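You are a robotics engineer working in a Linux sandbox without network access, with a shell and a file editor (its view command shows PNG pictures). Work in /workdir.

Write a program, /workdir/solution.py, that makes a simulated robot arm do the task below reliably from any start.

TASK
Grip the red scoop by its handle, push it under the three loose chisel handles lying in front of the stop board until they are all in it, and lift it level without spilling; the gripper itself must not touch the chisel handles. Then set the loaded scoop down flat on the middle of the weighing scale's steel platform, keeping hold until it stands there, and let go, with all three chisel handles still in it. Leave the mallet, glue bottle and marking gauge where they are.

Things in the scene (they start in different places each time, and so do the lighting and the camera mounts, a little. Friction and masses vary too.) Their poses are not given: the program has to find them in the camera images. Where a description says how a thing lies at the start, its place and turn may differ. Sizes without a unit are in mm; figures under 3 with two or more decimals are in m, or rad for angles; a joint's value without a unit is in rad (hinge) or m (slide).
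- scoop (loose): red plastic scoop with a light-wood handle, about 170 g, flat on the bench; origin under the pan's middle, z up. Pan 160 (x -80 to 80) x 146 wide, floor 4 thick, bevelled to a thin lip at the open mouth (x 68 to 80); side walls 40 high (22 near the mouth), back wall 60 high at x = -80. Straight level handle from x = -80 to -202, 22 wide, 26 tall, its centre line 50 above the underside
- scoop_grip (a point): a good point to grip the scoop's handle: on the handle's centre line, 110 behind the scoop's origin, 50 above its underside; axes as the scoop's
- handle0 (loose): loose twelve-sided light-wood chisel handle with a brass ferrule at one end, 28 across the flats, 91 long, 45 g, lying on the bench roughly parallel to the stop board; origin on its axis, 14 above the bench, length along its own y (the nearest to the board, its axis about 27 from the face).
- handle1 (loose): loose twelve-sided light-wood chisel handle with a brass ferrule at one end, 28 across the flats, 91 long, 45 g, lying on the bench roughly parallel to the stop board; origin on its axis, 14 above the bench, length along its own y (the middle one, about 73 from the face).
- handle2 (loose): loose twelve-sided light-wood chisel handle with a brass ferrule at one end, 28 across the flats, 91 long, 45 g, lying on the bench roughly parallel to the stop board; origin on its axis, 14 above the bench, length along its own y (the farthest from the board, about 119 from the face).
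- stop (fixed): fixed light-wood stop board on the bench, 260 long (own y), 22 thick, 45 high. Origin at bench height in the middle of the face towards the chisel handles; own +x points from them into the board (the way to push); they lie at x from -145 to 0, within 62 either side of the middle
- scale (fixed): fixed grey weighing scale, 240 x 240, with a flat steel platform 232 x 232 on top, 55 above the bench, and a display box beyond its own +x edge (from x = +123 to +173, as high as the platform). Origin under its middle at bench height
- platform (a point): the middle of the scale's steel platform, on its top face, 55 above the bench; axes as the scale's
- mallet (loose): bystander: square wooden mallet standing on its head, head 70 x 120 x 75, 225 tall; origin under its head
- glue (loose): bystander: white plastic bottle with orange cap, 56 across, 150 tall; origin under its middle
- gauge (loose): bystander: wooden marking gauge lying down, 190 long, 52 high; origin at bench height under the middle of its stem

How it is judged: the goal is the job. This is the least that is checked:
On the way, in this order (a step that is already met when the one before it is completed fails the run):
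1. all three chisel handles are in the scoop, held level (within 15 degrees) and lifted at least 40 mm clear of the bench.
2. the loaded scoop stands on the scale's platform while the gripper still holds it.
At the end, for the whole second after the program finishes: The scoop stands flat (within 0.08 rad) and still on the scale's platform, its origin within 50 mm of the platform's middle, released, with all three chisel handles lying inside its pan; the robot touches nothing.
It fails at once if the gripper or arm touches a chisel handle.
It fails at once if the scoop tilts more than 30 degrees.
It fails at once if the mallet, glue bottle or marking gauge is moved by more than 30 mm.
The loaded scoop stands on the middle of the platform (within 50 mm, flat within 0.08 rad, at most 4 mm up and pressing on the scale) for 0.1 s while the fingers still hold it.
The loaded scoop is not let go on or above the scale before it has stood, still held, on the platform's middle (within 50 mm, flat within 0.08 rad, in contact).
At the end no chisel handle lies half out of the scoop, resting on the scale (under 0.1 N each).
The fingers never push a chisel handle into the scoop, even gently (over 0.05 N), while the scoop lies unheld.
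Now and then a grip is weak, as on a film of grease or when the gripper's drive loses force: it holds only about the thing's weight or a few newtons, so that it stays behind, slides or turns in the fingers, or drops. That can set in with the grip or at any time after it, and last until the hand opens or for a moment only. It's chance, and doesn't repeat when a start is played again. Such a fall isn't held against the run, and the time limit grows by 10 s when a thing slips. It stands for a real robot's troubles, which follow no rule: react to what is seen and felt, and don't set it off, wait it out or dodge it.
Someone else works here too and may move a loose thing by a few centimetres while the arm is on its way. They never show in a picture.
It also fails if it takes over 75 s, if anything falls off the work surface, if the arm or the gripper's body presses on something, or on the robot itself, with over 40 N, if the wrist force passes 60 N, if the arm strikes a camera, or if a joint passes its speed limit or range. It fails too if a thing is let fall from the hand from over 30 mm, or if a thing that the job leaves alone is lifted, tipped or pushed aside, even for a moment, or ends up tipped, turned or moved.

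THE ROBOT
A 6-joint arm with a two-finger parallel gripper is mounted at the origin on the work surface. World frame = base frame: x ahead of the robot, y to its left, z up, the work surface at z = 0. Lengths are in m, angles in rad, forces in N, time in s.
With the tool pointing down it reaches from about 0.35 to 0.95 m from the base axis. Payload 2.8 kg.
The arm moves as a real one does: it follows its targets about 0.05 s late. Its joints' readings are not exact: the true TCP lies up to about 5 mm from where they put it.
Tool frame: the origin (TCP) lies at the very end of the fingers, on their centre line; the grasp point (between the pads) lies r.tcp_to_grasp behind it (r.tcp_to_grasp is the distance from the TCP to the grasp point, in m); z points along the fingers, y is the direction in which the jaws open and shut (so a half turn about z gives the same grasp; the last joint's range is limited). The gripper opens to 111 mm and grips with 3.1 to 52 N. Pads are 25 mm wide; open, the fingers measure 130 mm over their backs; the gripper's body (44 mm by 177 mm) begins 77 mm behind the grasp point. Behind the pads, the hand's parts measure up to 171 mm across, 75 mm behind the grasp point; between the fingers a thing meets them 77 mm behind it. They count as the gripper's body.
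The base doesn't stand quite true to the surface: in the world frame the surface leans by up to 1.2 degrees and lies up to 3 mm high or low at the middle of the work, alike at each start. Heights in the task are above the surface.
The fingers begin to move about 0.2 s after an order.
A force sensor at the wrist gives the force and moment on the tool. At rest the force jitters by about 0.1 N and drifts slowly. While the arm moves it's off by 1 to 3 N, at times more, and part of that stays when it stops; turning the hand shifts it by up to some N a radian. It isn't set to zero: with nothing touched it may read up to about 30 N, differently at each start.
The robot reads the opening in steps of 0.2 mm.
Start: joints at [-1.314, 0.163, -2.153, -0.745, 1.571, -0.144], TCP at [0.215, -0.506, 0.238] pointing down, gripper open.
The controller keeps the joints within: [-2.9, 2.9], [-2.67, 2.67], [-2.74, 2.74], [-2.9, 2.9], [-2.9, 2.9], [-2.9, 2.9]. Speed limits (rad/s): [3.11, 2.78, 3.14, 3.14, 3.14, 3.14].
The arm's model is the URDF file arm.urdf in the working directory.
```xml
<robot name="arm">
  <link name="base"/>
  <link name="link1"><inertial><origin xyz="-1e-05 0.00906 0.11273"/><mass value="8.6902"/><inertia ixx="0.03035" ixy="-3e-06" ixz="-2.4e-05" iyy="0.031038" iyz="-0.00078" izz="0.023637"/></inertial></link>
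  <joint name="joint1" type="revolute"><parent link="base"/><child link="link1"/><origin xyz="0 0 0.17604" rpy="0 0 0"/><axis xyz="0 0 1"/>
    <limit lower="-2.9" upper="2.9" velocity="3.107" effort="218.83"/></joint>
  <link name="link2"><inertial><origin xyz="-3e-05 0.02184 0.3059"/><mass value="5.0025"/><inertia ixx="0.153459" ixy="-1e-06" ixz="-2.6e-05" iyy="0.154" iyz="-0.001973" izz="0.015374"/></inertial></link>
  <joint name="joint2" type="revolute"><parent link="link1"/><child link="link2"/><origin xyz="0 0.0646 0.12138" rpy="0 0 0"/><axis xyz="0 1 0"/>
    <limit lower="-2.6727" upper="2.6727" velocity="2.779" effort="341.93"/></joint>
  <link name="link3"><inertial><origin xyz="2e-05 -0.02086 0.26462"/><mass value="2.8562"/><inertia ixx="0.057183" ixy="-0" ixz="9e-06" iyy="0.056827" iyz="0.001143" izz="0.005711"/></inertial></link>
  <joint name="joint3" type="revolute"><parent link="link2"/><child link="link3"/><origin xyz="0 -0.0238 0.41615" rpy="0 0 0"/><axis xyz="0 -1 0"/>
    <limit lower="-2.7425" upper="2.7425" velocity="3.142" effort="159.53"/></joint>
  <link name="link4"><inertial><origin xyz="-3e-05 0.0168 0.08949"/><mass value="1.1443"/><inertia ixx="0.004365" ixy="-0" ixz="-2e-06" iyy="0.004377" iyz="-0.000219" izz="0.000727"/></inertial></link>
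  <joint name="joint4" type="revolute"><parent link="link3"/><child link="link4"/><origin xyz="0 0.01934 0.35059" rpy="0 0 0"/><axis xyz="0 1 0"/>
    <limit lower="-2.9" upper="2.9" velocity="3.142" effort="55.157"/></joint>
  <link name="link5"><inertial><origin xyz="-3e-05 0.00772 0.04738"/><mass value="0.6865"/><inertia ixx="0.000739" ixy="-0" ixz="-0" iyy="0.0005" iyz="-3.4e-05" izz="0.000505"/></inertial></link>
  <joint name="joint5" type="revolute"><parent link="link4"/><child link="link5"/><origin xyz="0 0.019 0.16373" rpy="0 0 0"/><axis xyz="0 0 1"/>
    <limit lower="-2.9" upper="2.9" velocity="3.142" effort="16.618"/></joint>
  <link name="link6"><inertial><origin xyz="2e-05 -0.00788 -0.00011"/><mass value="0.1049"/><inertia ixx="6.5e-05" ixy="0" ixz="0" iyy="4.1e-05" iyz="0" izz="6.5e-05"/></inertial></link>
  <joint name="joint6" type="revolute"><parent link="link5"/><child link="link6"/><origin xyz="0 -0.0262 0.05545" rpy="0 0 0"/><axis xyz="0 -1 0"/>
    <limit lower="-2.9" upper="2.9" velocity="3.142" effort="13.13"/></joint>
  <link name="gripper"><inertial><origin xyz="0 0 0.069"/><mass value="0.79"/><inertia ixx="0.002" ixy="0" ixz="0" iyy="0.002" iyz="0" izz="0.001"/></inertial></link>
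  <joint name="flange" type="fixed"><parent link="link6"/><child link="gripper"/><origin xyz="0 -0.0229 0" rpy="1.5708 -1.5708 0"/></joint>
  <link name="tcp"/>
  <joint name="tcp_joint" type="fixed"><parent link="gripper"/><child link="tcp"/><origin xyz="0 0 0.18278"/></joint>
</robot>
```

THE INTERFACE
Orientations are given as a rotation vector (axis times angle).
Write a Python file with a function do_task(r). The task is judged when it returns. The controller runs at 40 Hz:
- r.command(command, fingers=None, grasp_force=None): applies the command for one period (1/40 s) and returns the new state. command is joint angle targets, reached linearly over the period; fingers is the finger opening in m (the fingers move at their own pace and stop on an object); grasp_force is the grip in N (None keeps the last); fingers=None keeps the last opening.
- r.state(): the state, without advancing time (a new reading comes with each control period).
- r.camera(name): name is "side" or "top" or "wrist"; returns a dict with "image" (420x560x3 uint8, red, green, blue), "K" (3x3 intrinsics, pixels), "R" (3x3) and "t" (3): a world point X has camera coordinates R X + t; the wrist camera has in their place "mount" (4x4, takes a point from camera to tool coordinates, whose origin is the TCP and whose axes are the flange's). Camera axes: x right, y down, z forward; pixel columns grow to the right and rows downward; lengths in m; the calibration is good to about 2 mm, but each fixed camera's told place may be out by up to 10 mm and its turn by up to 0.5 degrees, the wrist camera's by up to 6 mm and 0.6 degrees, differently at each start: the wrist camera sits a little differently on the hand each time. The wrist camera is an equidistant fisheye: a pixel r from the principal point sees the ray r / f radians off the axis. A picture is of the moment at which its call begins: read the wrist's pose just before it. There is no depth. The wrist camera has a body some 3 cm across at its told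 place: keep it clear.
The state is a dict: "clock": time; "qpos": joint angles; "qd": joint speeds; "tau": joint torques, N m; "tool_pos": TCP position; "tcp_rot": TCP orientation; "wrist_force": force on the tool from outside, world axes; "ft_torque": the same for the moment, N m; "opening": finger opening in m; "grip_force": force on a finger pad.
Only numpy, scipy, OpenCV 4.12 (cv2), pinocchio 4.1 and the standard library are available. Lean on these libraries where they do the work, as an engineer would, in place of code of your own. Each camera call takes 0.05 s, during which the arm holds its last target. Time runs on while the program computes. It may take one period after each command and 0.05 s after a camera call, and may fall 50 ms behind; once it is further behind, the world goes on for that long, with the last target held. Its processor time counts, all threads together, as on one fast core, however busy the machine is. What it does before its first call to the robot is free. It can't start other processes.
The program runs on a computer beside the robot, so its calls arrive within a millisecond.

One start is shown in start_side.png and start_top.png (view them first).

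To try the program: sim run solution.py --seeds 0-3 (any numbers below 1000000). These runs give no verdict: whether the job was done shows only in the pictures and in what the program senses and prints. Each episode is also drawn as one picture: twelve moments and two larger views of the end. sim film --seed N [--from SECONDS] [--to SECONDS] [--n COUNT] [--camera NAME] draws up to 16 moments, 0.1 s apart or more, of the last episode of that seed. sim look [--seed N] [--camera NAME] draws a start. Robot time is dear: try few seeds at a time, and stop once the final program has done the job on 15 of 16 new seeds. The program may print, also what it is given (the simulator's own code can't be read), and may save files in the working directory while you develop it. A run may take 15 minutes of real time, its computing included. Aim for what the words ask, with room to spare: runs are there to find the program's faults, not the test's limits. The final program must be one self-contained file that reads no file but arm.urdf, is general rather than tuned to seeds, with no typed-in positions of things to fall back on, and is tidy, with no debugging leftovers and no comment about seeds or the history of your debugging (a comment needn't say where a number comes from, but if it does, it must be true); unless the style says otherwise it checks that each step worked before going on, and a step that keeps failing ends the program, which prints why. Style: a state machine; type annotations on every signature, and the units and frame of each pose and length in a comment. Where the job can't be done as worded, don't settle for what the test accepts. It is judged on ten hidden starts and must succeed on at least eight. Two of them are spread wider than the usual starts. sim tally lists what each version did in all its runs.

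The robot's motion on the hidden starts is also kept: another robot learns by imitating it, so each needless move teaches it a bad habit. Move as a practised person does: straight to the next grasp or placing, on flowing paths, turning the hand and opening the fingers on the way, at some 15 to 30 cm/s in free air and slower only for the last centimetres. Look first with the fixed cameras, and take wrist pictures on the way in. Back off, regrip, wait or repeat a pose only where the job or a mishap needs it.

View /workdir/start_side.png

View /workdir/start_top.png

```bash
cd /workdir; ls -la; sim --help; cat arm.urdf | head -50; nproc; python -V
```

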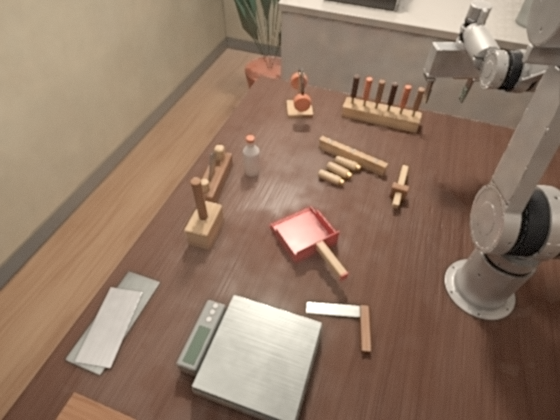

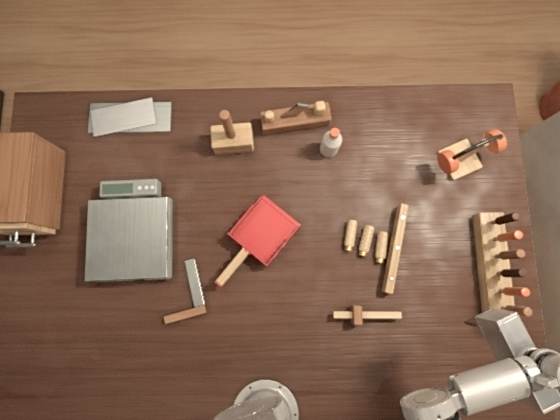

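```text
total 596
drwxr-xr-x  3 agent agent   4096 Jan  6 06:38 .
drwxr-xr-x 23 root  root    4096 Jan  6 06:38 ..
-rw-r--r--  1 agent agent   3052 Jan  1  1970 arm.urdf
drwxr-xr-x  2 agent agent   4096 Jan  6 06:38 pics
-rw-r--r--  1 agent agent 299662 Jan  1  1970 start_side.png
-rw-r--r--  1 agent agent 289739 Jan  1  1970 start_top.png
usage: sim [-h] {run,look,film,tally} ...

positional arguments:
  {run,look,film,tally}

options:
  -h, --help            show this help message and exit
<robot name="arm">
  <link name="base"/>
  <link name="link1"><inertial><origin xyz="-1e-05 0.00906 0.11273"/><mass value="8.6902"/><inertia ixx="0.03035" ixy="-3e-06" ixz="-2.4e-05" iyy="0.031038" iyz="-0.00078" izz="0.023637"/></inertial></link>
  <joint name="joint1" type="revolute"><parent link="base"/><child link="link1"/><origin xyz="0 0 0.17604" rpy="0 0 0"/><axis xyz="0 0 1"/>
    <limit lower="-2.9" upper="2.9" velocity="3.107" effort="218.83"/></joint>
  <link name="link2"><inertial><origin xyz="-3e-05 0.02184 0.3059"/><mass value="5.0025"/><inertia ixx="0.153459" ixy="-1e-06" ixz="-2.6e-05" iyy="0.154" iyz="-0.001973" izz="0.015374"/></inertial></link>
  <joint name="joint2" type="revolute"><parent link="link1"/><child link="link2"/><origin xyz="0 0.0646 0.12138" rpy="0 0 0"/><axis xyz="0 1 0"/>
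    <limit lower="-2.6727" upper="2.6727" velocity="2.779" effort="341.93"/></joint>
  <link name="link3"><inertial><origin xyz="2e-05 -0.02086 0.26462"/><mass value="2.8562"/><inertia ixx="0.057183" ixy="-0" ixz="9e-06" iyy="0.056827" iyz="0.001143" izz="0.005711"/></inertial></link>
  <joint name="joint3" type="revolute"><parent link="link2"/><child link="link3"/><origin xyz="0 -0.0238 0.41615" rpy="0 0 0"/><axis xyz="0 -1 0"/>
    <limit lower="-2.7425" upper="2.7425" velocity="3.142" effort="159.53"/></joint>
  <link name="link4"><inertial><origin xyz="-3e-05 0.0168 0.08949"/><mass value="1.1443"/><inertia ixx="0.004365" ixy="-0" ixz="-2e-06" iyy="0.004377" iyz="-0.000219" izz="0.000727"/></inertial></link>
  <joint name="joint4" type="revolute"><parent link="link3"/><child link="link4"/><origin xyz="0 0.01934 0.35059" rpy="0 0 0"/><axis xyz="0 1 0"/>
    <limit lower="-2.9" upper="2.9" velocity="3.142" effort="55.157"/></joint>
  <link name="link5"><inertial><origin xyz="-3e-05 0.00772 0.04738"/><mass value="0.6865"/><inertia ixx="0.000739" ixy="-0" ixz="-0" iyy="0.0005" iyz="-3.4e-05" izz="0.000505"/></inertial></link>
  <joint name="joint5" type="revolute"><parent link="link4"/><child link="link5"/><origin xyz="0 0.019 0.16373" rpy="0 0 0"/><axis xyz="0 0 1"/>
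    <limit lower="-2.9" upper="2.9" velocity="3.142" effort="16.618"/></joint>
  <link name="link6"><inertial><origin xyz="2e-05 -0.00788 -0.00011"/><mass value="0.1049"/><inertia ixx="6.5e-05" ixy="0" ixz="0" iyy="4.1e-05" iyz="0" izz="6.5e-05"/></inertial></link>
  <joint name="joint6" type="revolute"><parent link="link5"/><child link="link6"/><origin xyz="0 -0.0262 0.05545" rpy="0 0 0"/><axis xyz="0 -1 0"/>
    <limit lower="-2.9" upper="2.9" velocity="3.142" effort="13.13"/></joint>
  <link name="gripper"><inertial><origin xyz="0 0 0.069"/><mass value="0.79"/><inertia ixx="0.002" ixy="0" ixz="0" iyy="0.002" iyz="0" izz="0.001"/></inertial></link>
  <joint name="flange" type="fixed"><parent link="link6"/><child link="gripper"/><origin xyz="0 -0.0229 0" rpy="1.5708 -1.5708 0"/></joint>
  <link name="tcp"/>
  <joint name="tcp_joint" type="fixed"><parent link="gripper"/><child link="tcp"/><origin xyz="0 0 0.18278"/></joint>
</robot>4
Python 3.13.15
```

```bash
cd /workdir; for c in run look film tally; do sim $c --help; done; ls pics; sim look --seed 1; ls pics; python -c "import cv2,scipy,pinocchio,matplotlib;print('ok')"
```

```text
usage: sim run [-h] [--seeds SEEDS] [--film] program

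positional arguments:
  program

options:
  -h, --help     show this help message and exit
  --seeds SEEDS
  --film
usage: sim look [-h] [--seed SEED] [--camera CAMERA]

options:
  -h, --help       show this help message and exit
  --seed SEED
  --camera CAMERA
usage: sim film [-h] [--seed SEED] [--from START] [--to STOP] [--n N]
                [--camera CAMERA]

options:
  -h, --help       show this help message and exit
  --seed SEED
  --from START
  --to STOP
  --n N
  --camera CAMERA
usage: sim tally [-h] [program]

positional arguments:
  program

options:
  -h, --help  show this help message and exit
picture: /workdir/pics/look_1.png
look_1.png
Traceback (most recent call last):
  File "<string>", line 1, in <module>
    import cv2,scipy,pinocchio,matplotlib;print('ok')
    ^^^^^^^^^^^^^^^^^^^^^^^^^^^^^^^^^^^^^
ModuleNotFoundError: No module named 'matplotlib'
```

```bash
cd /workdir; mkdir -p dev data; cat > dev/grab.py <<'E'
import numpy as np, pickle, os, glob
def do_task(r):
    s=r.state()
    d={'state':s,'t2g':r.tcp_to_grasp}
    for n in ('top','side','wrist'): d[n]=r.camera(n)
    k=len(glob.glob('/workdir/data/g*.pkl'))
    import time
    fn='/workdir/data/g_%d.pkl'%time.time_ns()
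    pickle.dump(d,open(fn,'wb'))
    print(fn, s if k==0 else '', r.tcp_to_grasp)
    if k==0:
        for n in ('top','side','wrist'): print({a:b for a,b in d[n].items() if a!='image'})
E
time sim run dev/grab.py --seeds 0-11; ls data pics
```

View /workdir/pics/look_1.png

```text
seed 0: ran (1.45 s)
  peaks (forces smoothed over 0.04 s; joint_speed as a share of its limit): {'wrist_N': 0.02, 'joint_speed': 0.0}
  printed:
    /workdir/data/g_1799217567510161243.pkl  0.0115
seed 1: ran (1.45 s)
  peaks (forces smoothed over 0.04 s; joint_speed as a share of its limit): {'wrist_N': 0.02, 'joint_speed': 0.0}
  printed:
    /workdir/data/g_1799217565958996155.pkl {'clock': 0.0, 'qpos': array([-1.31439974,  0.16309431, -2.15382068, -0.74450701,  1.57080338,
           -0.14439035]), 'qd': array([-4.25043074e-05,  2.04396095e-04, -1.38367686e-04,  2.58813798e-04,
            6.39060272e-04,  7.19862060e-04]), 'tau': array([ 1.23587024e-01, -3.05565771e+01,  1.64467511e+01, -4.35946434e+00,
            1.05293668e-02,  5.34740338e-03]), 'tool_pos': array([ 0.21446682, -0.50597795,  0.23783629]), 'tcp_rot': array([-2.61827533e+00,  1.73420152e+00,  1.87946900e-03]), 'wrist_force': array([  1.5503331 , -10.01895306,  -4.52710997]), 'ft_torque': array([0.03599974, 0.00906717, 0.01222767]), 'grip_force': 0.0, 'opening': 0.110979} 0.0115
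    {'K': array([[404.76908136,   0.        , 275.70191017],
           [  0.        , 404.76908136, 205.67731196],
           [  0.        ,   0.        ,   1.        ]]), 'R': array([[-0.04129576, -0.99913851, -0.00410975],
           [-0.97843165,  0.04127247, -0.20240576],
           [ 0.20240101, -0.00433739, -0.97929312]]), 't': array([-0.01203816,  0.57740886,  1.11452763])}
    {'K': array([[384.37835135,   0.        , 281.84612012],
           [  0.        , 384.37835135, 207.86964923],
           [  0.        ,   0.        ,   1.        ]]), 'R': array([[-0.96211426, -0.27248718, -0.00932081],
           [-0.19715155,  0.71891504, -0.66655265],
           [ 0.18832793, -0.6394622 , -0.74539968]]), 't': array([0.54687892, 0.18742954, 1.06502502])}
    {'K': array([[325.1922621 ,   0.        , 282.05245204],
           [  0.        , 325.1922621 , 210.08265031],
           [  0.        ,   0.        ,   1.        ]]), 'mount': array([[-7.47647605e-04, -9.62728727e-01, -2.70467815e-01,
             7.72812352e-02],
           [ 9.99999719e-01, -7.34304646e-04, -1.50521487e-04,
            -9.22537484e-03],
           [-5.36944132e-05, -2.70467852e-01,  9.62729006e-01,
            -1.62466724e-01],
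           [ 0.00000000e+00,  0.00000000e+00,  0.00000000e+00,
             1.00000000e+00]])}
seed 2: ran (1.45 s)
  peaks (forces smoothed over 0.04 s; joint_speed as a share of its limit): {'wrist_N': 0.02, 'joint_speed': 0.0}
  printed:
    /workdir/data/g_1799217567824270709.pkl  0.0115
seed 3: ran (1.45 s)
  peaks (forces smoothed over 0.04 s; joint_speed as a share of its limit): {'wrist_N': 0.02, 'joint_speed': 0.0}
  printed:
    /workdir/data/g_1799217567755902191.pkl  0.0115
seed 4: ran (1.45 s)
  peaks (forces smoothed over 0.04 s; joint_speed as a share of its limit): {'wrist_N': 0.02, 'joint_speed': 0.0}
  printed:
    /workdir/data/g_1799217575778943796.pkl  0.0115
seed 5: ran (1.45 s)
  peaks (forces smoothed over 0.04 s; joint_speed as a share of its limit): {'wrist_N': 0.02, 'joint_speed': 0.0}
  printed:
    /workdir/data/g_1799217578714547212.pkl  0.0115
seed 6: ran (1.45 s)
  peaks (forces smoothed over 0.04 s; joint_speed as a share of its limit): {'wrist_N': 0.02, 'joint_speed': 0.0}
  printed:
    /workdir/data/g_1799217579325823545.pkl  0.0115
seed 7: ran (1.45 s)
  peaks (forces smoothed over 0.04 s; joint_speed as a share of its limit): {'wrist_N': 0.02, 'joint_speed': 0.0}
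  printed:
    /workdir/data/g_1799217579889064027.pkl  0.0115
seed 8: ran (1.45 s)
  peaks (forces smoothed over 0.04 s; joint_speed as a share of its limit): {'wrist_N': 0.02, 'joint_speed': 0.0}
  printed:
    /workdir/data/g_1799217584707018206.pkl  0.0115
seed 9: ran (1.45 s)
  peaks (forces smoothed over 0.04 s; joint_speed as a share of its limit): {'wrist_N': 0.02, 'joint_speed': 0.0}
  printed:
    /workdir/data/g_1799217588217923497.pkl  0.0115
seed 10: ran (1.45 s)
  peaks (forces smoothed over 0.04 s; joint_speed as a share of its limit): {'wrist_N': 0.02, 'joint_speed': 0.0}
  printed:
    /workdir/data/g_1799217588130630351.pkl  0.0115
seed 11: ran (1.45 s)
  peaks (forces smoothed over 0.04 s; joint_speed as a share of its limit): {'wrist_N': 0.02, 'joint_speed': 0.0}
  printed:
    /workdir/data/g_1799217590897842219.pkl  0.0115
12 run
data:
g_1799217565958996155.pkl
g_1799217567510161243.pkl
g_1799217567755902191.pkl
g_1799217567824270709.pkl
g_1799217575778943796.pkl
g_1799217578714547212.pkl
g_1799217579325823545.pkl
g_1799217579889064027.pkl
g_1799217584707018206.pkl
g_1799217588130630351.pkl
g_1799217588217923497.pkl
g_1799217590897842219.pkl

pics:
look_1.png

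real	0m38.262s
user	0m0.051s
sys	0m0.011s
```

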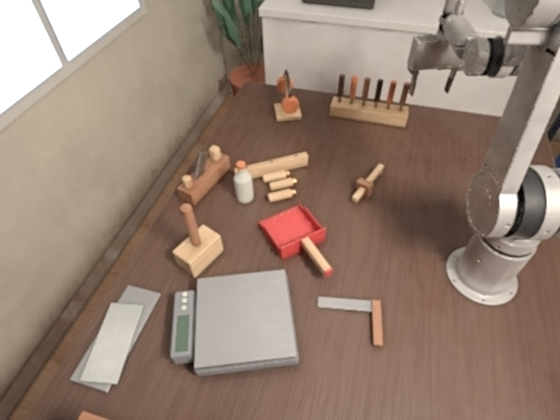

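```bash
cd /workdir/data; i=0; for p in 1799217567510161243 1799217565958996155 1799217567824270709 1799217567755902191 1799217575778943796 1799217578714547212 1799217579325823545 1799217579889064027 1799217584707018206 1799217588217923497 1799217588130630351 1799217590897842219; do mv g_$p.pkl s$i.pkl; i=$((i+1)); done; cd ..
cat > dev/tile.py <<'E'
import pickle,cv2,numpy as np
D=[pickle.load(open(f'data/s{i}.pkl','rb')) for i in range(12)]
for n in('top','side','wrist'):
    ims=[d[n]['image'][...,::-1] for d in D]
    cv2.imwrite(f'pics/all_{n}.png',np.vstack([np.hstack(ims[k*3:k*3+3]) for k in range(4)]))
for d in D: print(-d['top']['R'].T@d['top']['t'], -d['side']['R'].T@d['side']['t'], d['wrist']['mount'][:3,3], d['top']['K'][0,0])
E
python dev/tile.py
```

View /workdir/pics/all_top.png

View /workdir/pics/all_side.png

View /workdir/pics/all_wrist.png

```text
[ 0.36219119 -0.04291152  1.18977907] [0.3631947  0.68095704 0.90801782] [ 0.07728094 -0.00922363 -0.1624615 ] 404.7690813586544
[ 0.33887646 -0.03102474  1.20827065] [0.36253808 0.69531482 0.92389833] [ 0.07728124 -0.00922537 -0.16246672] 404.7690813586544
[ 0.35366643 -0.01638818  1.21949998] [0.3607324  0.70100578 0.94677209] [ 0.07727497 -0.00923601 -0.16246876] 404.7690813586544
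[ 0.36727909 -0.03215197  1.21742907] [0.34265551 0.7086625  0.91044641] [ 0.07727933 -0.00922777 -0.16246529] 404.7690813586544
[ 0.34224393 -0.04393706  1.20767329] [0.37766973 0.6657651  0.93851037] [ 0.07728335 -0.00922232 -0.16246742] 404.7690813586544
[ 0.35270701 -0.02115791  1.19736844] [0.34267376 0.69241119 0.93015194] [ 0.07727463 -0.00923527 -0.16246569] 404.7690813586544
[ 0.37782029 -0.04607592  1.20269746] [0.3617657  0.68686935 0.92464809] [ 0.07728114 -0.00922553 -0.16246674] 404.7690813586544
[ 0.33694231 -0.04210127  1.19214147] [0.34453461 0.67968864 0.93021986] [ 0.07728472 -0.00922291 -0.16247408] 404.7690813586544
[ 0.37218075 -0.02578657  1.20791466] [0.37564157 0.68137646 0.95026582] [ 0.07727516 -0.00923681 -0.16247145] 404.7690813586544
[ 0.35474939 -0.03043483  1.21425489] [0.37559603 0.69891285 0.92922093] [ 0.07727655 -0.00922968 -0.16245951] 404.7690813586544
[ 0.37903799 -0.04218688  1.21759073] [0.3777908  0.7049843  0.94807991] [ 0.07728012 -0.00922504 -0.16246176] 404.7690813586544
[ 0.34663955 -0.04015848  1.21986014] [0.37142911 0.6788045  0.95493216] [ 0.07727844 -0.00923274 -0.16247395] 404.7690813586544
```

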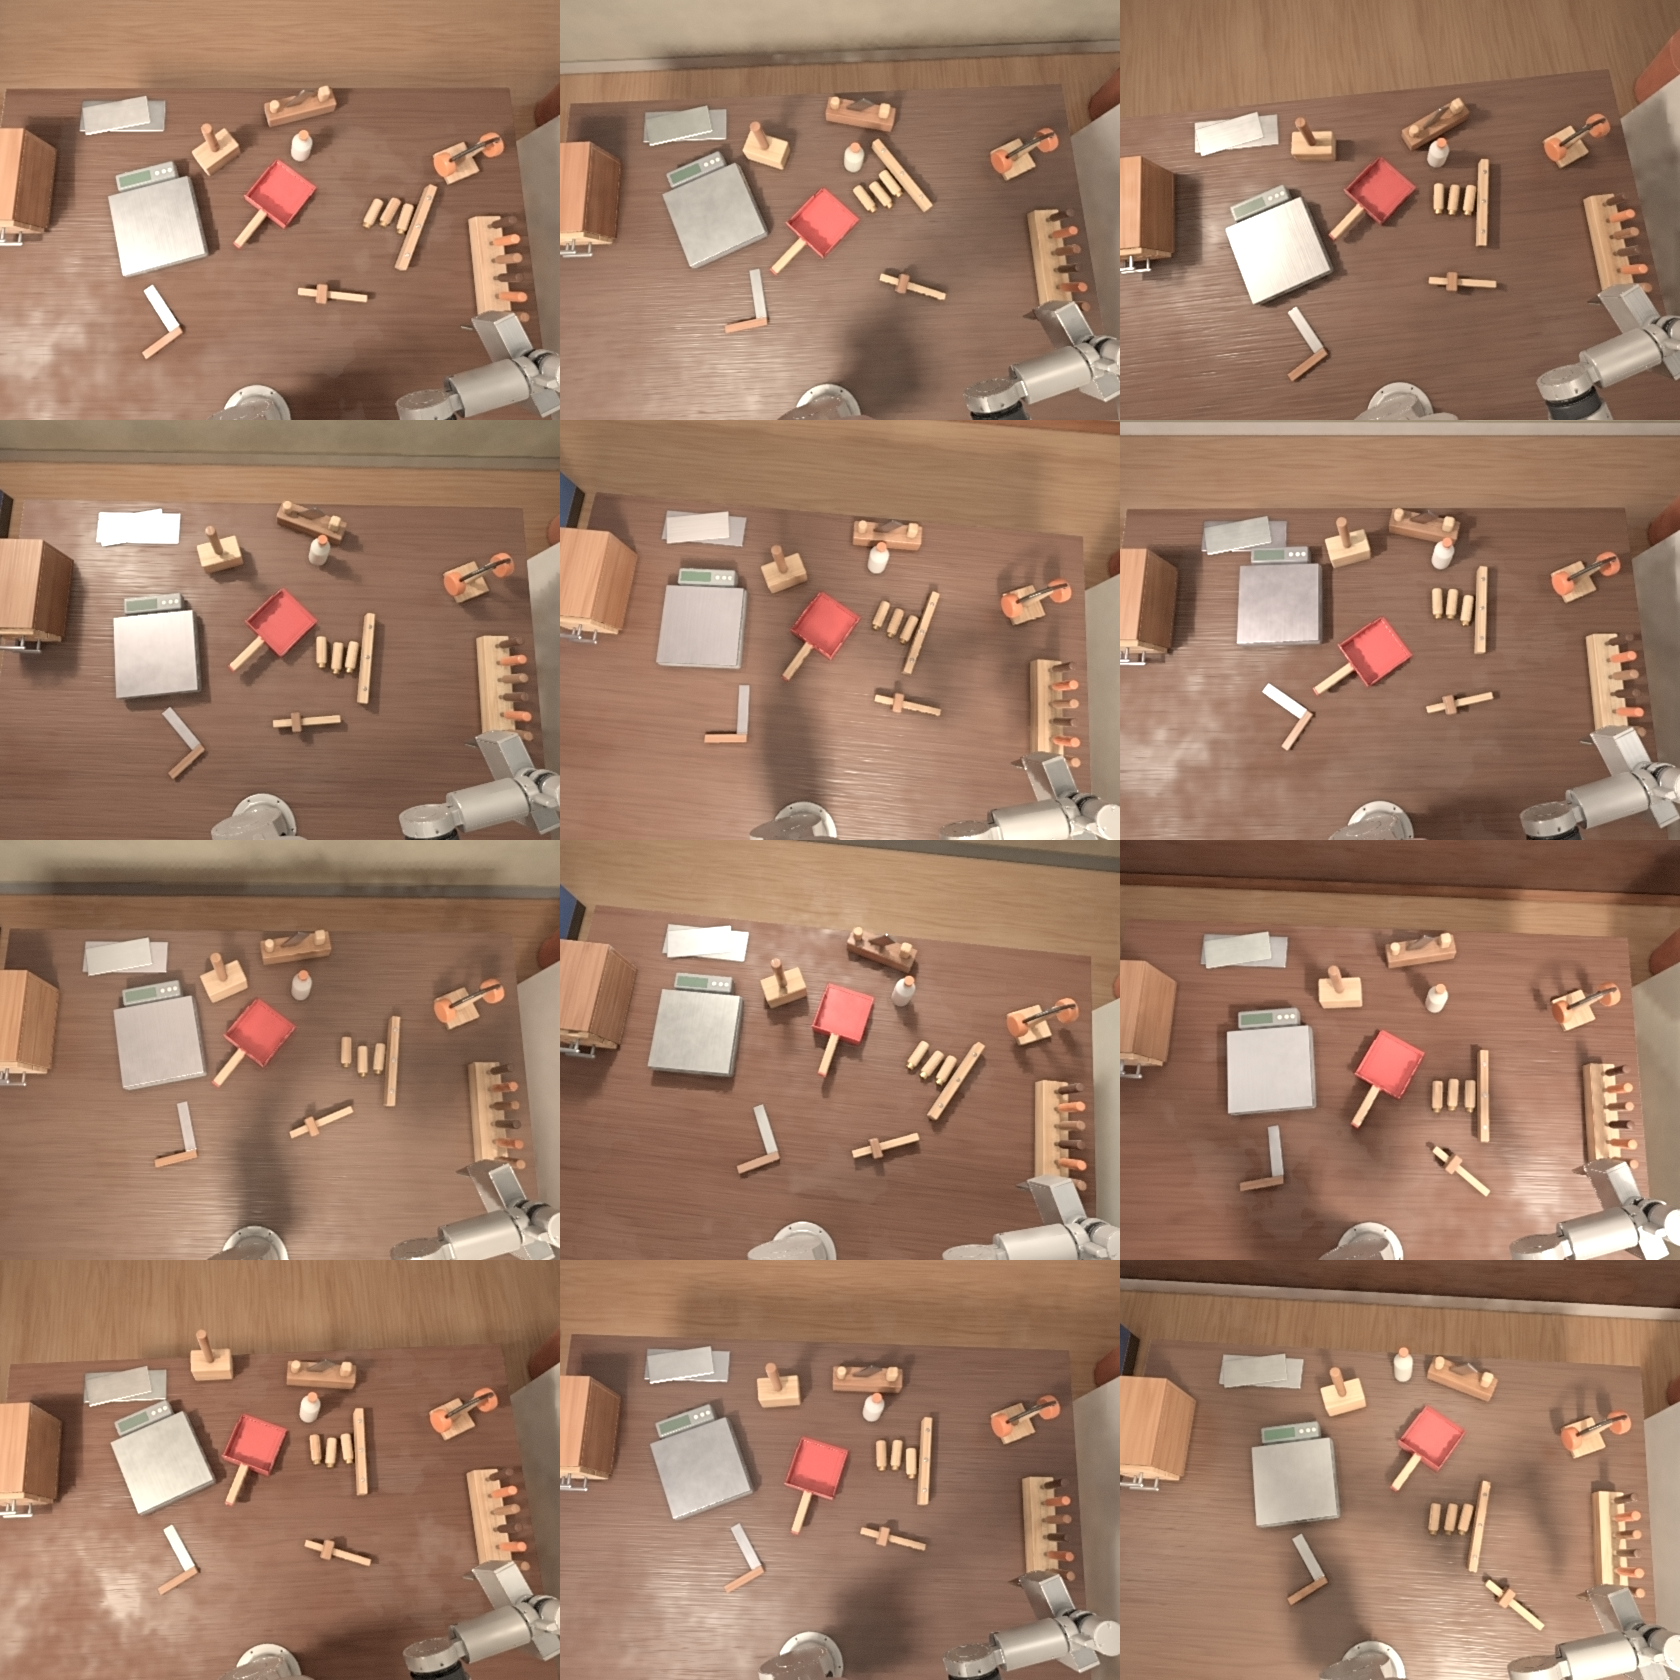

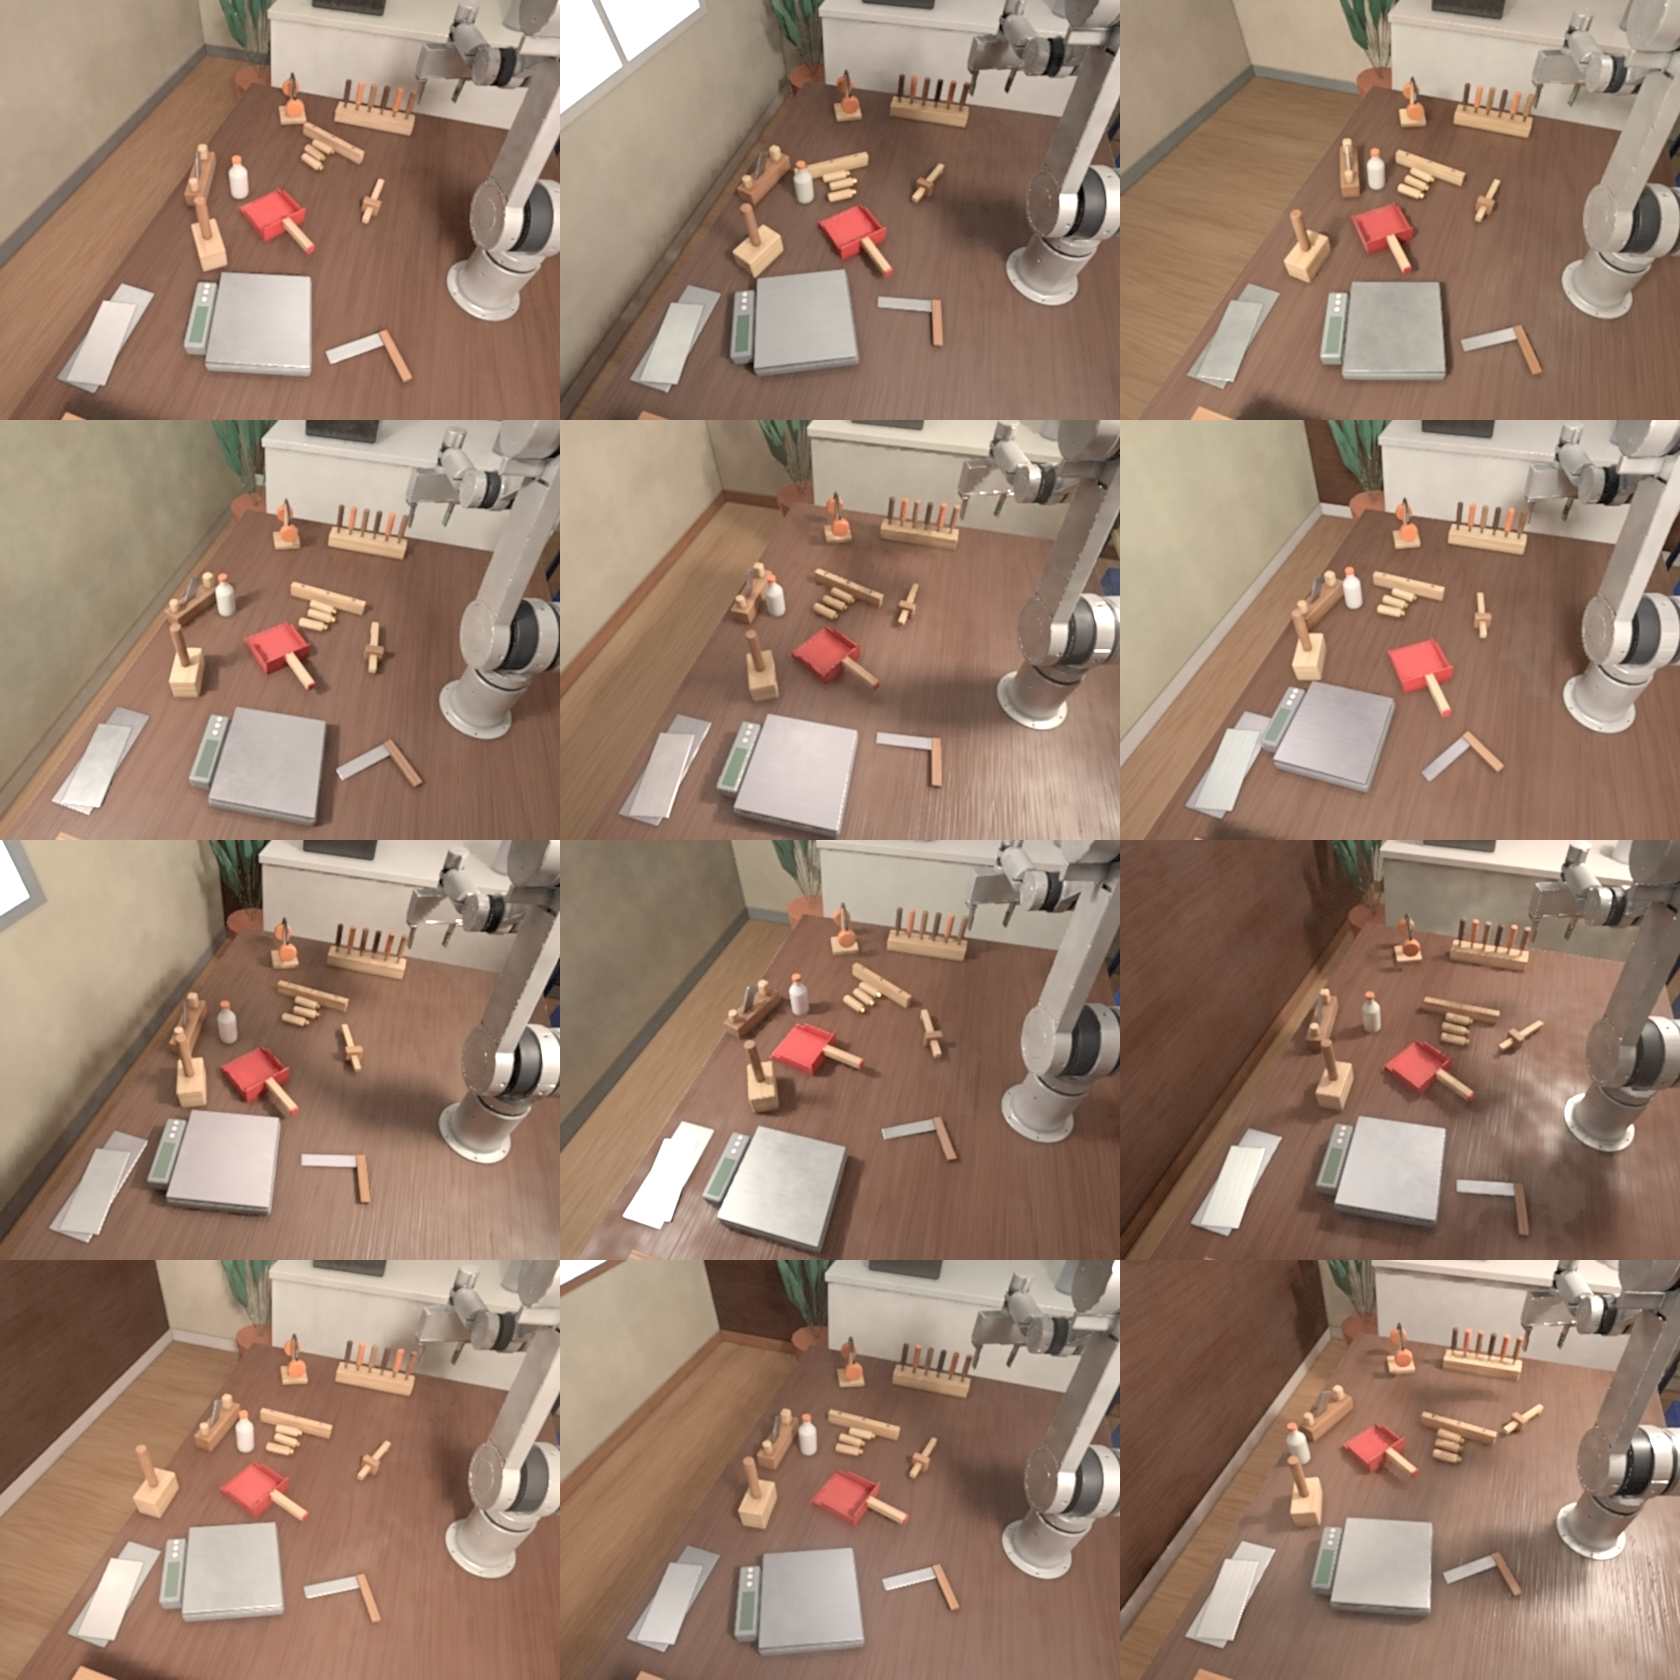

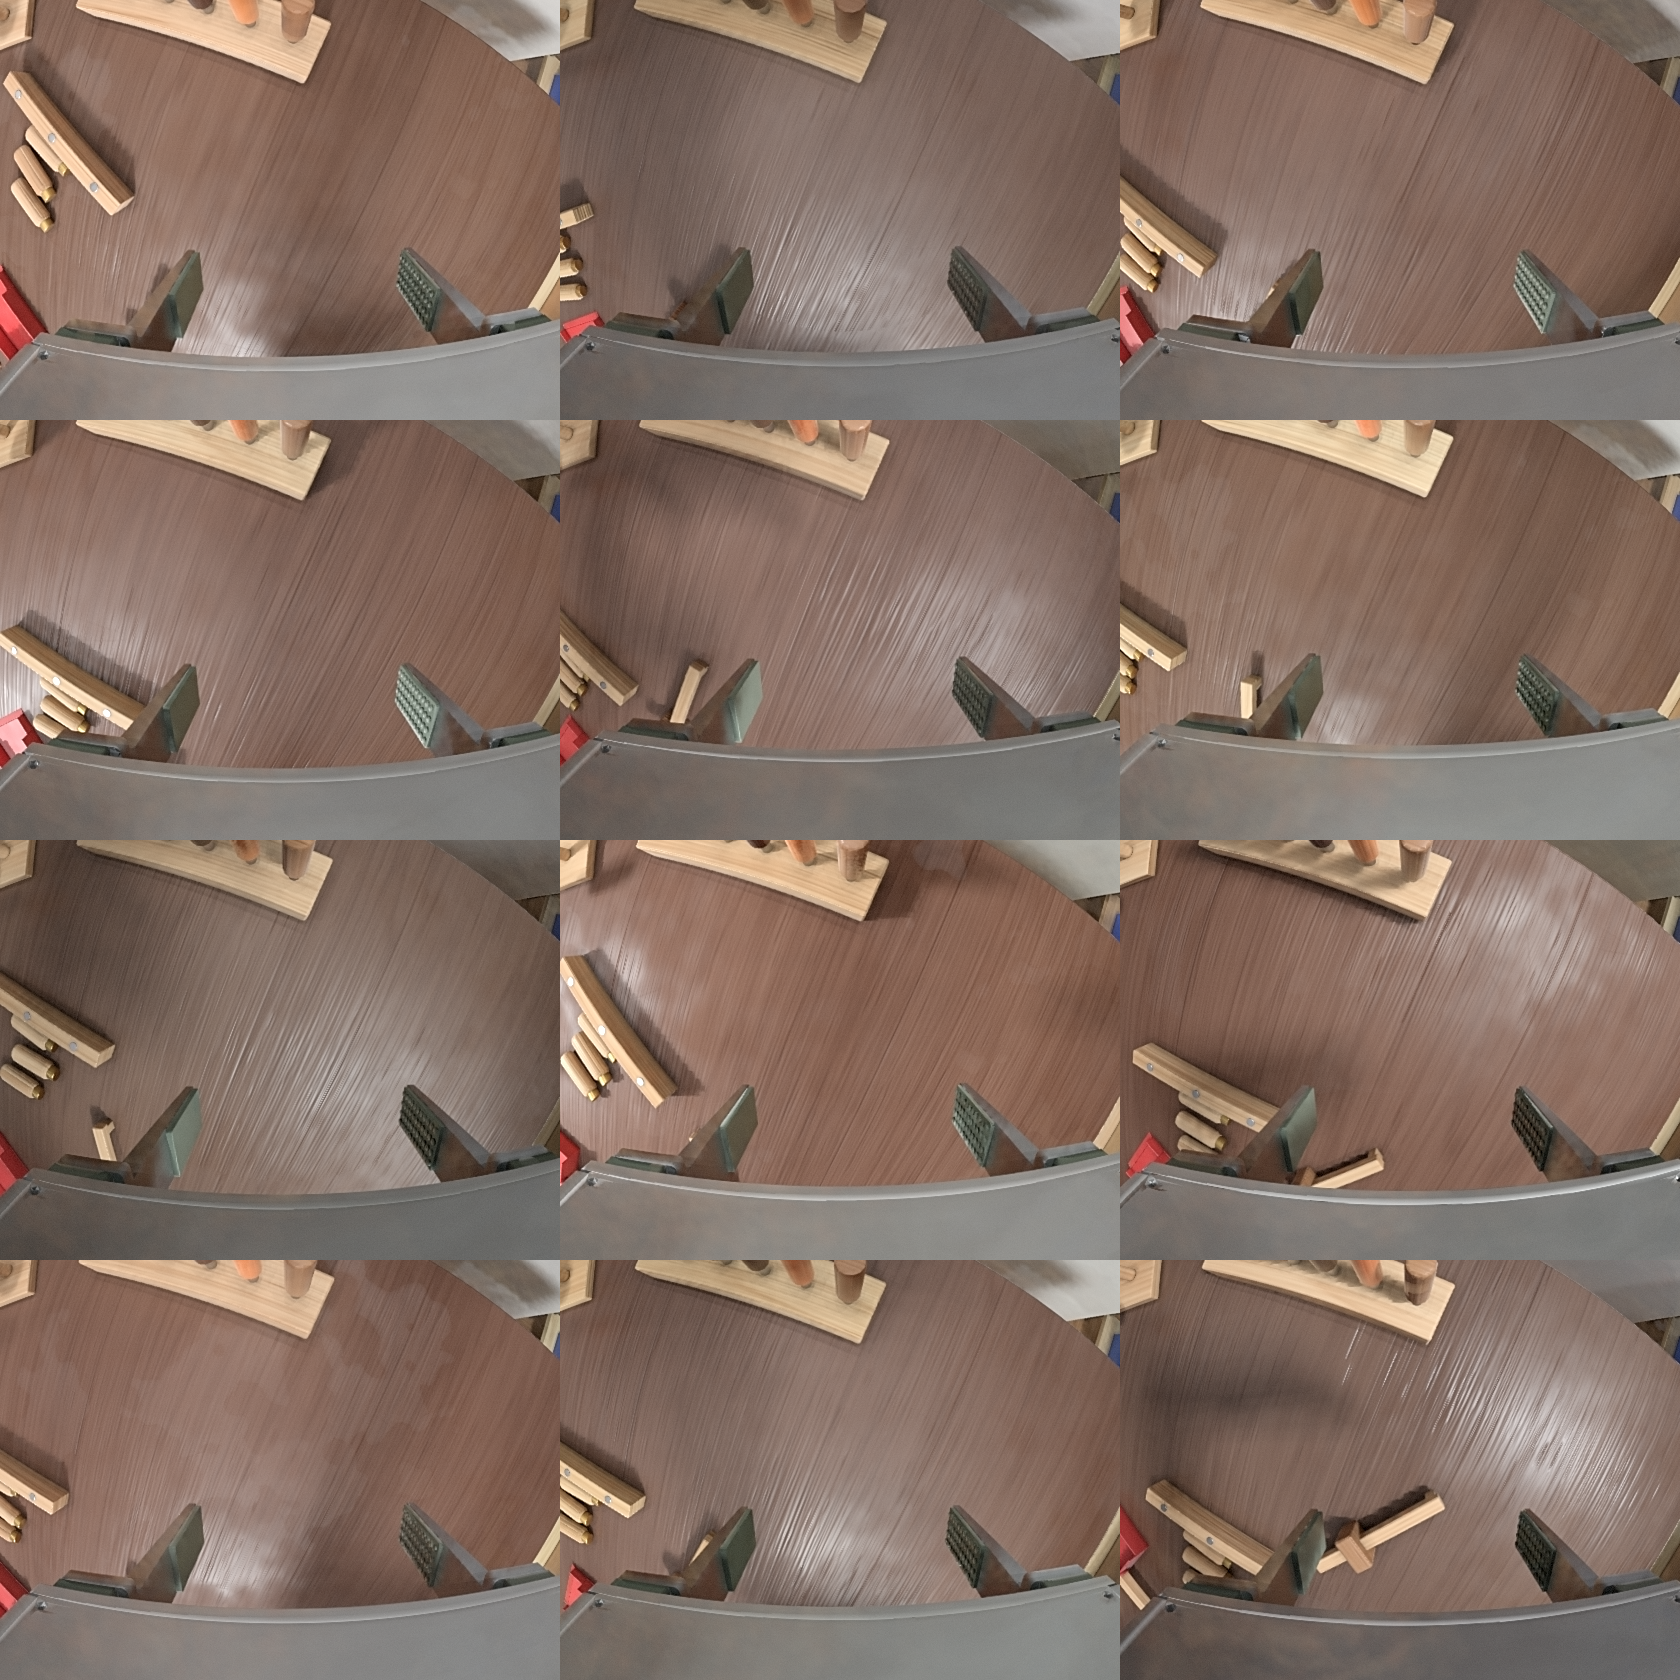

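```bash
cd /workdir; cat > dev/rect.py <<'E'
import pickle,cv2,numpy as np
D=[pickle.load(open(f'data/s{i}.pkl','rb')) for i in range(12)]
def rect(c,z,res=0.002):
    xs=np.arange(1.0,0.2,-res); ys=np.arange(0.6,-0.6,-res)
    X,Y=np.meshgrid(xs,ys,indexing='ij'); P=np.stack([X,Y,X*0+z],-1)@c['R'].T+c['t']
    p=P@c['K'].T; p=(p[...,:2]/p[...,2:]).astype(np.float32)
    return cv2.remap(c['image'],p[...,0],p[...,1],cv2.INTER_LINEAR)
rows=[]
for i in (0,2,6,8,11):
    im=rect(D[i]['top'],0.04); f=im.astype(np.float32)+1
    R,G,B=f[...,0],f[...,1],f[...,2]
    yel=np.clip(((G-B)/G)*600,0,255); red=np.clip((R-G)/R*400,0,255)
    w=np.clip((G-B-0.5*(R-G))*4+60,0,255)
    rows.append(np.hstack([im[...,::-1],cv2.cvtColor(w.astype(np.uint8),8),cv2.cvtColor(red.astype(np.uint8),8)]))
cv2.imwrite('pics/a.png',np.vstack(rows))
im=D[0]['top']['image'][100:330,90:450]
cv2.imwrite('pics/b.png',cv2.resize(im[...,::-1],None,fx=4,fy=4,interpolation=cv2.INTER_CUBIC))
E
python dev/rect.py
```

View /workdir/pics/a.png

View /workdir/pics/b.png

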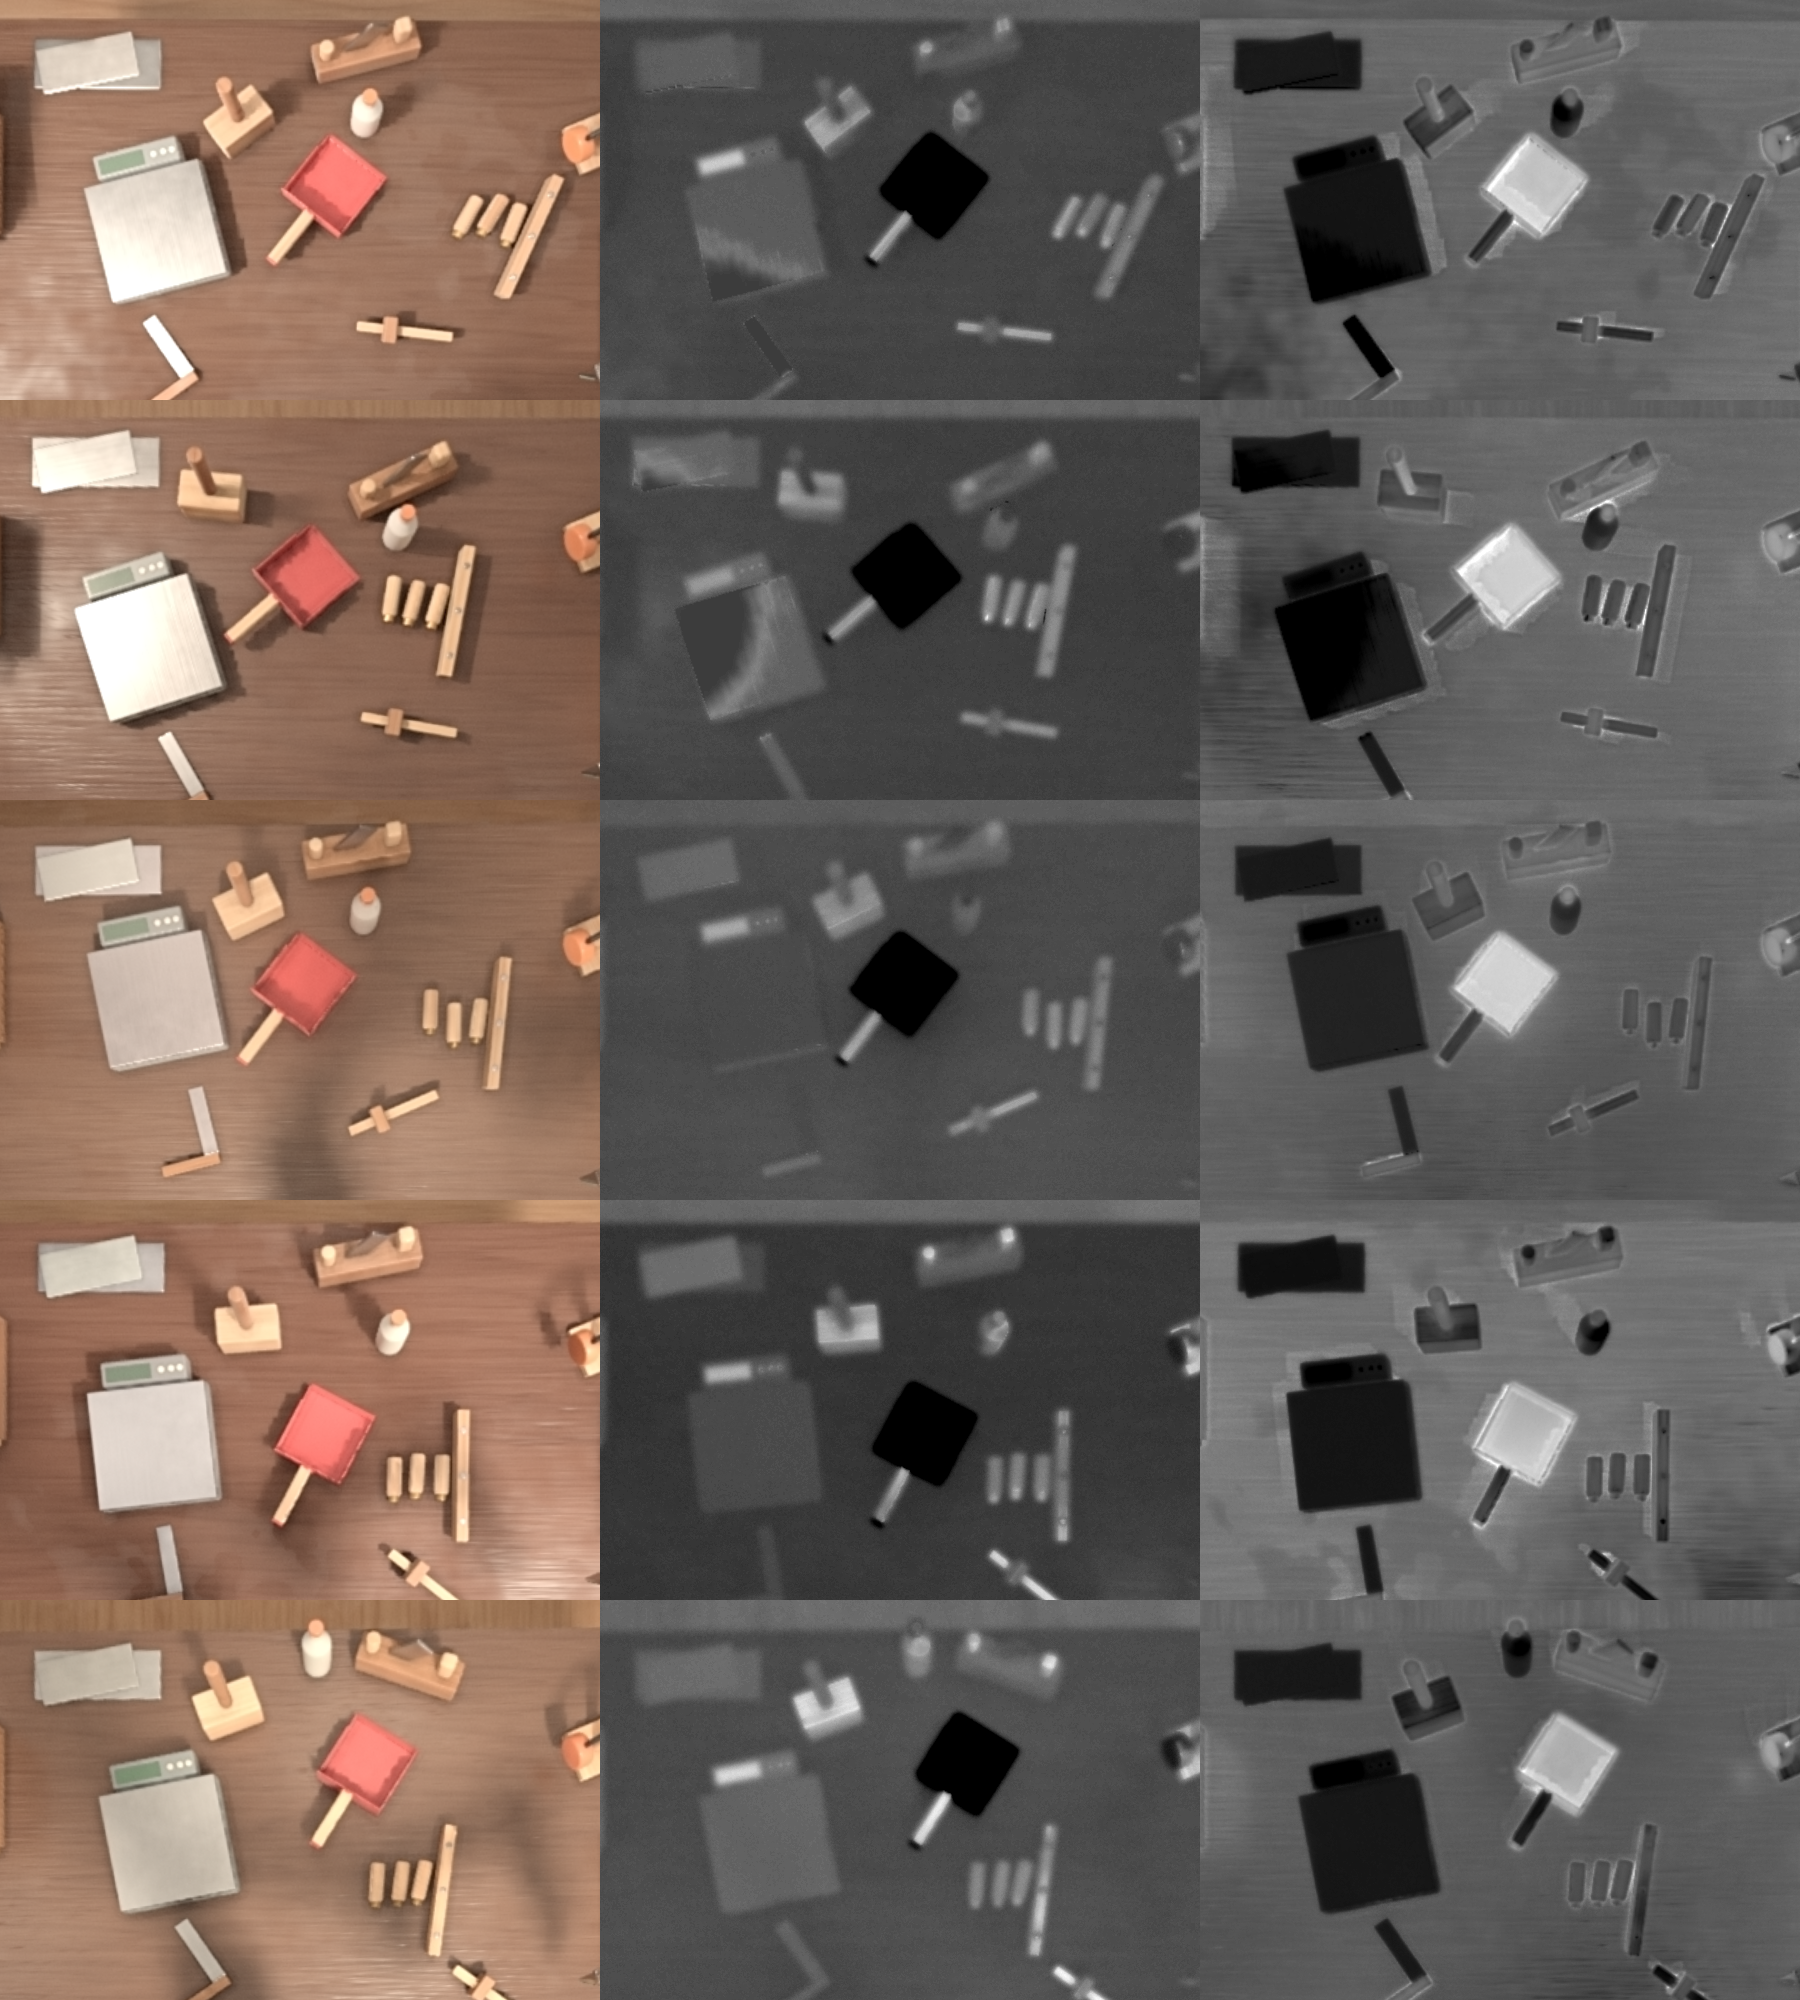

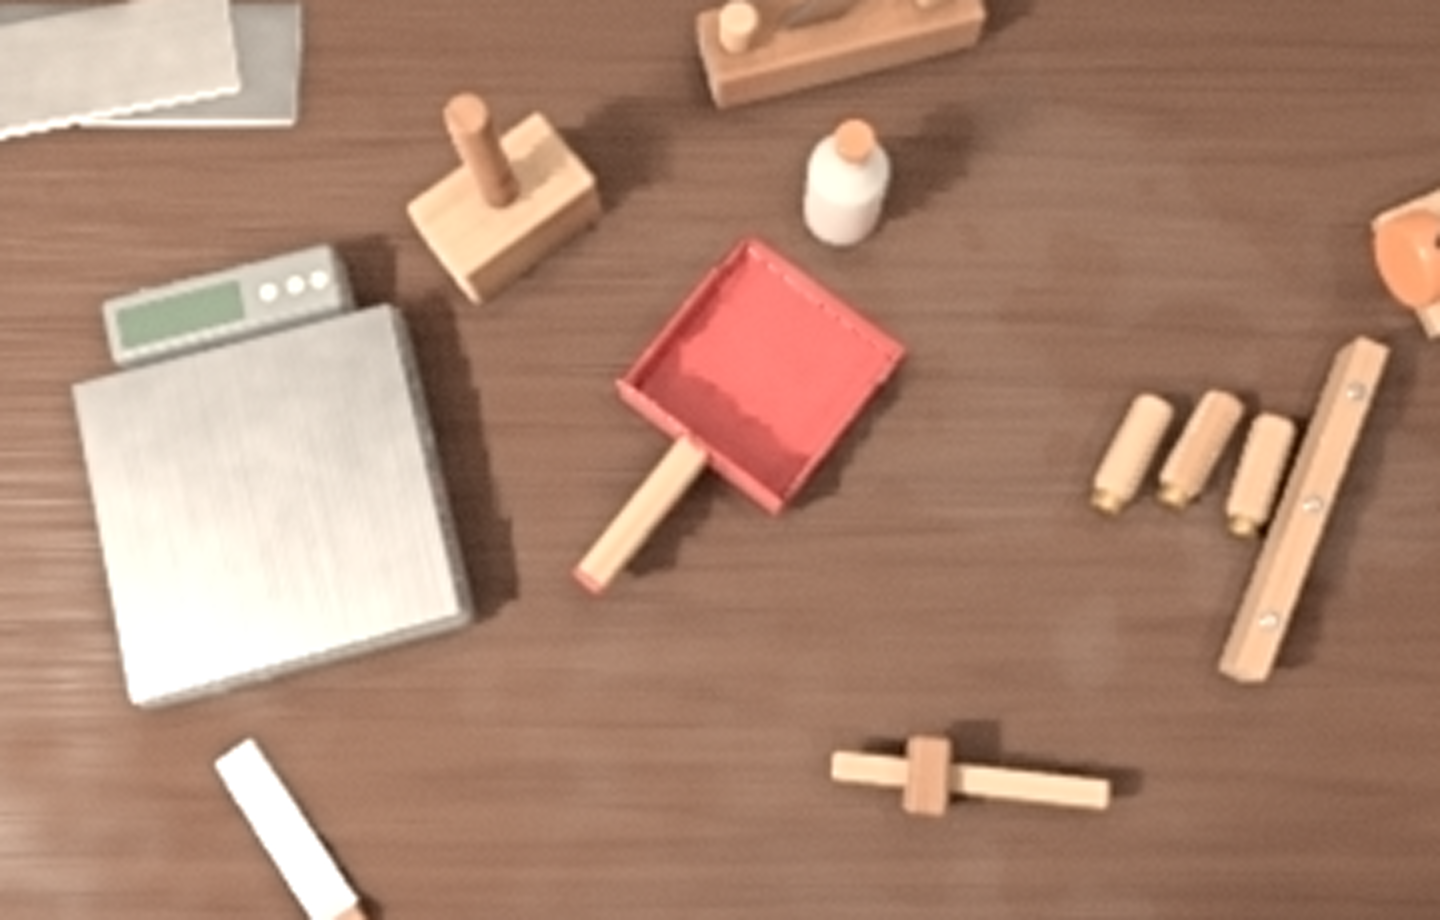

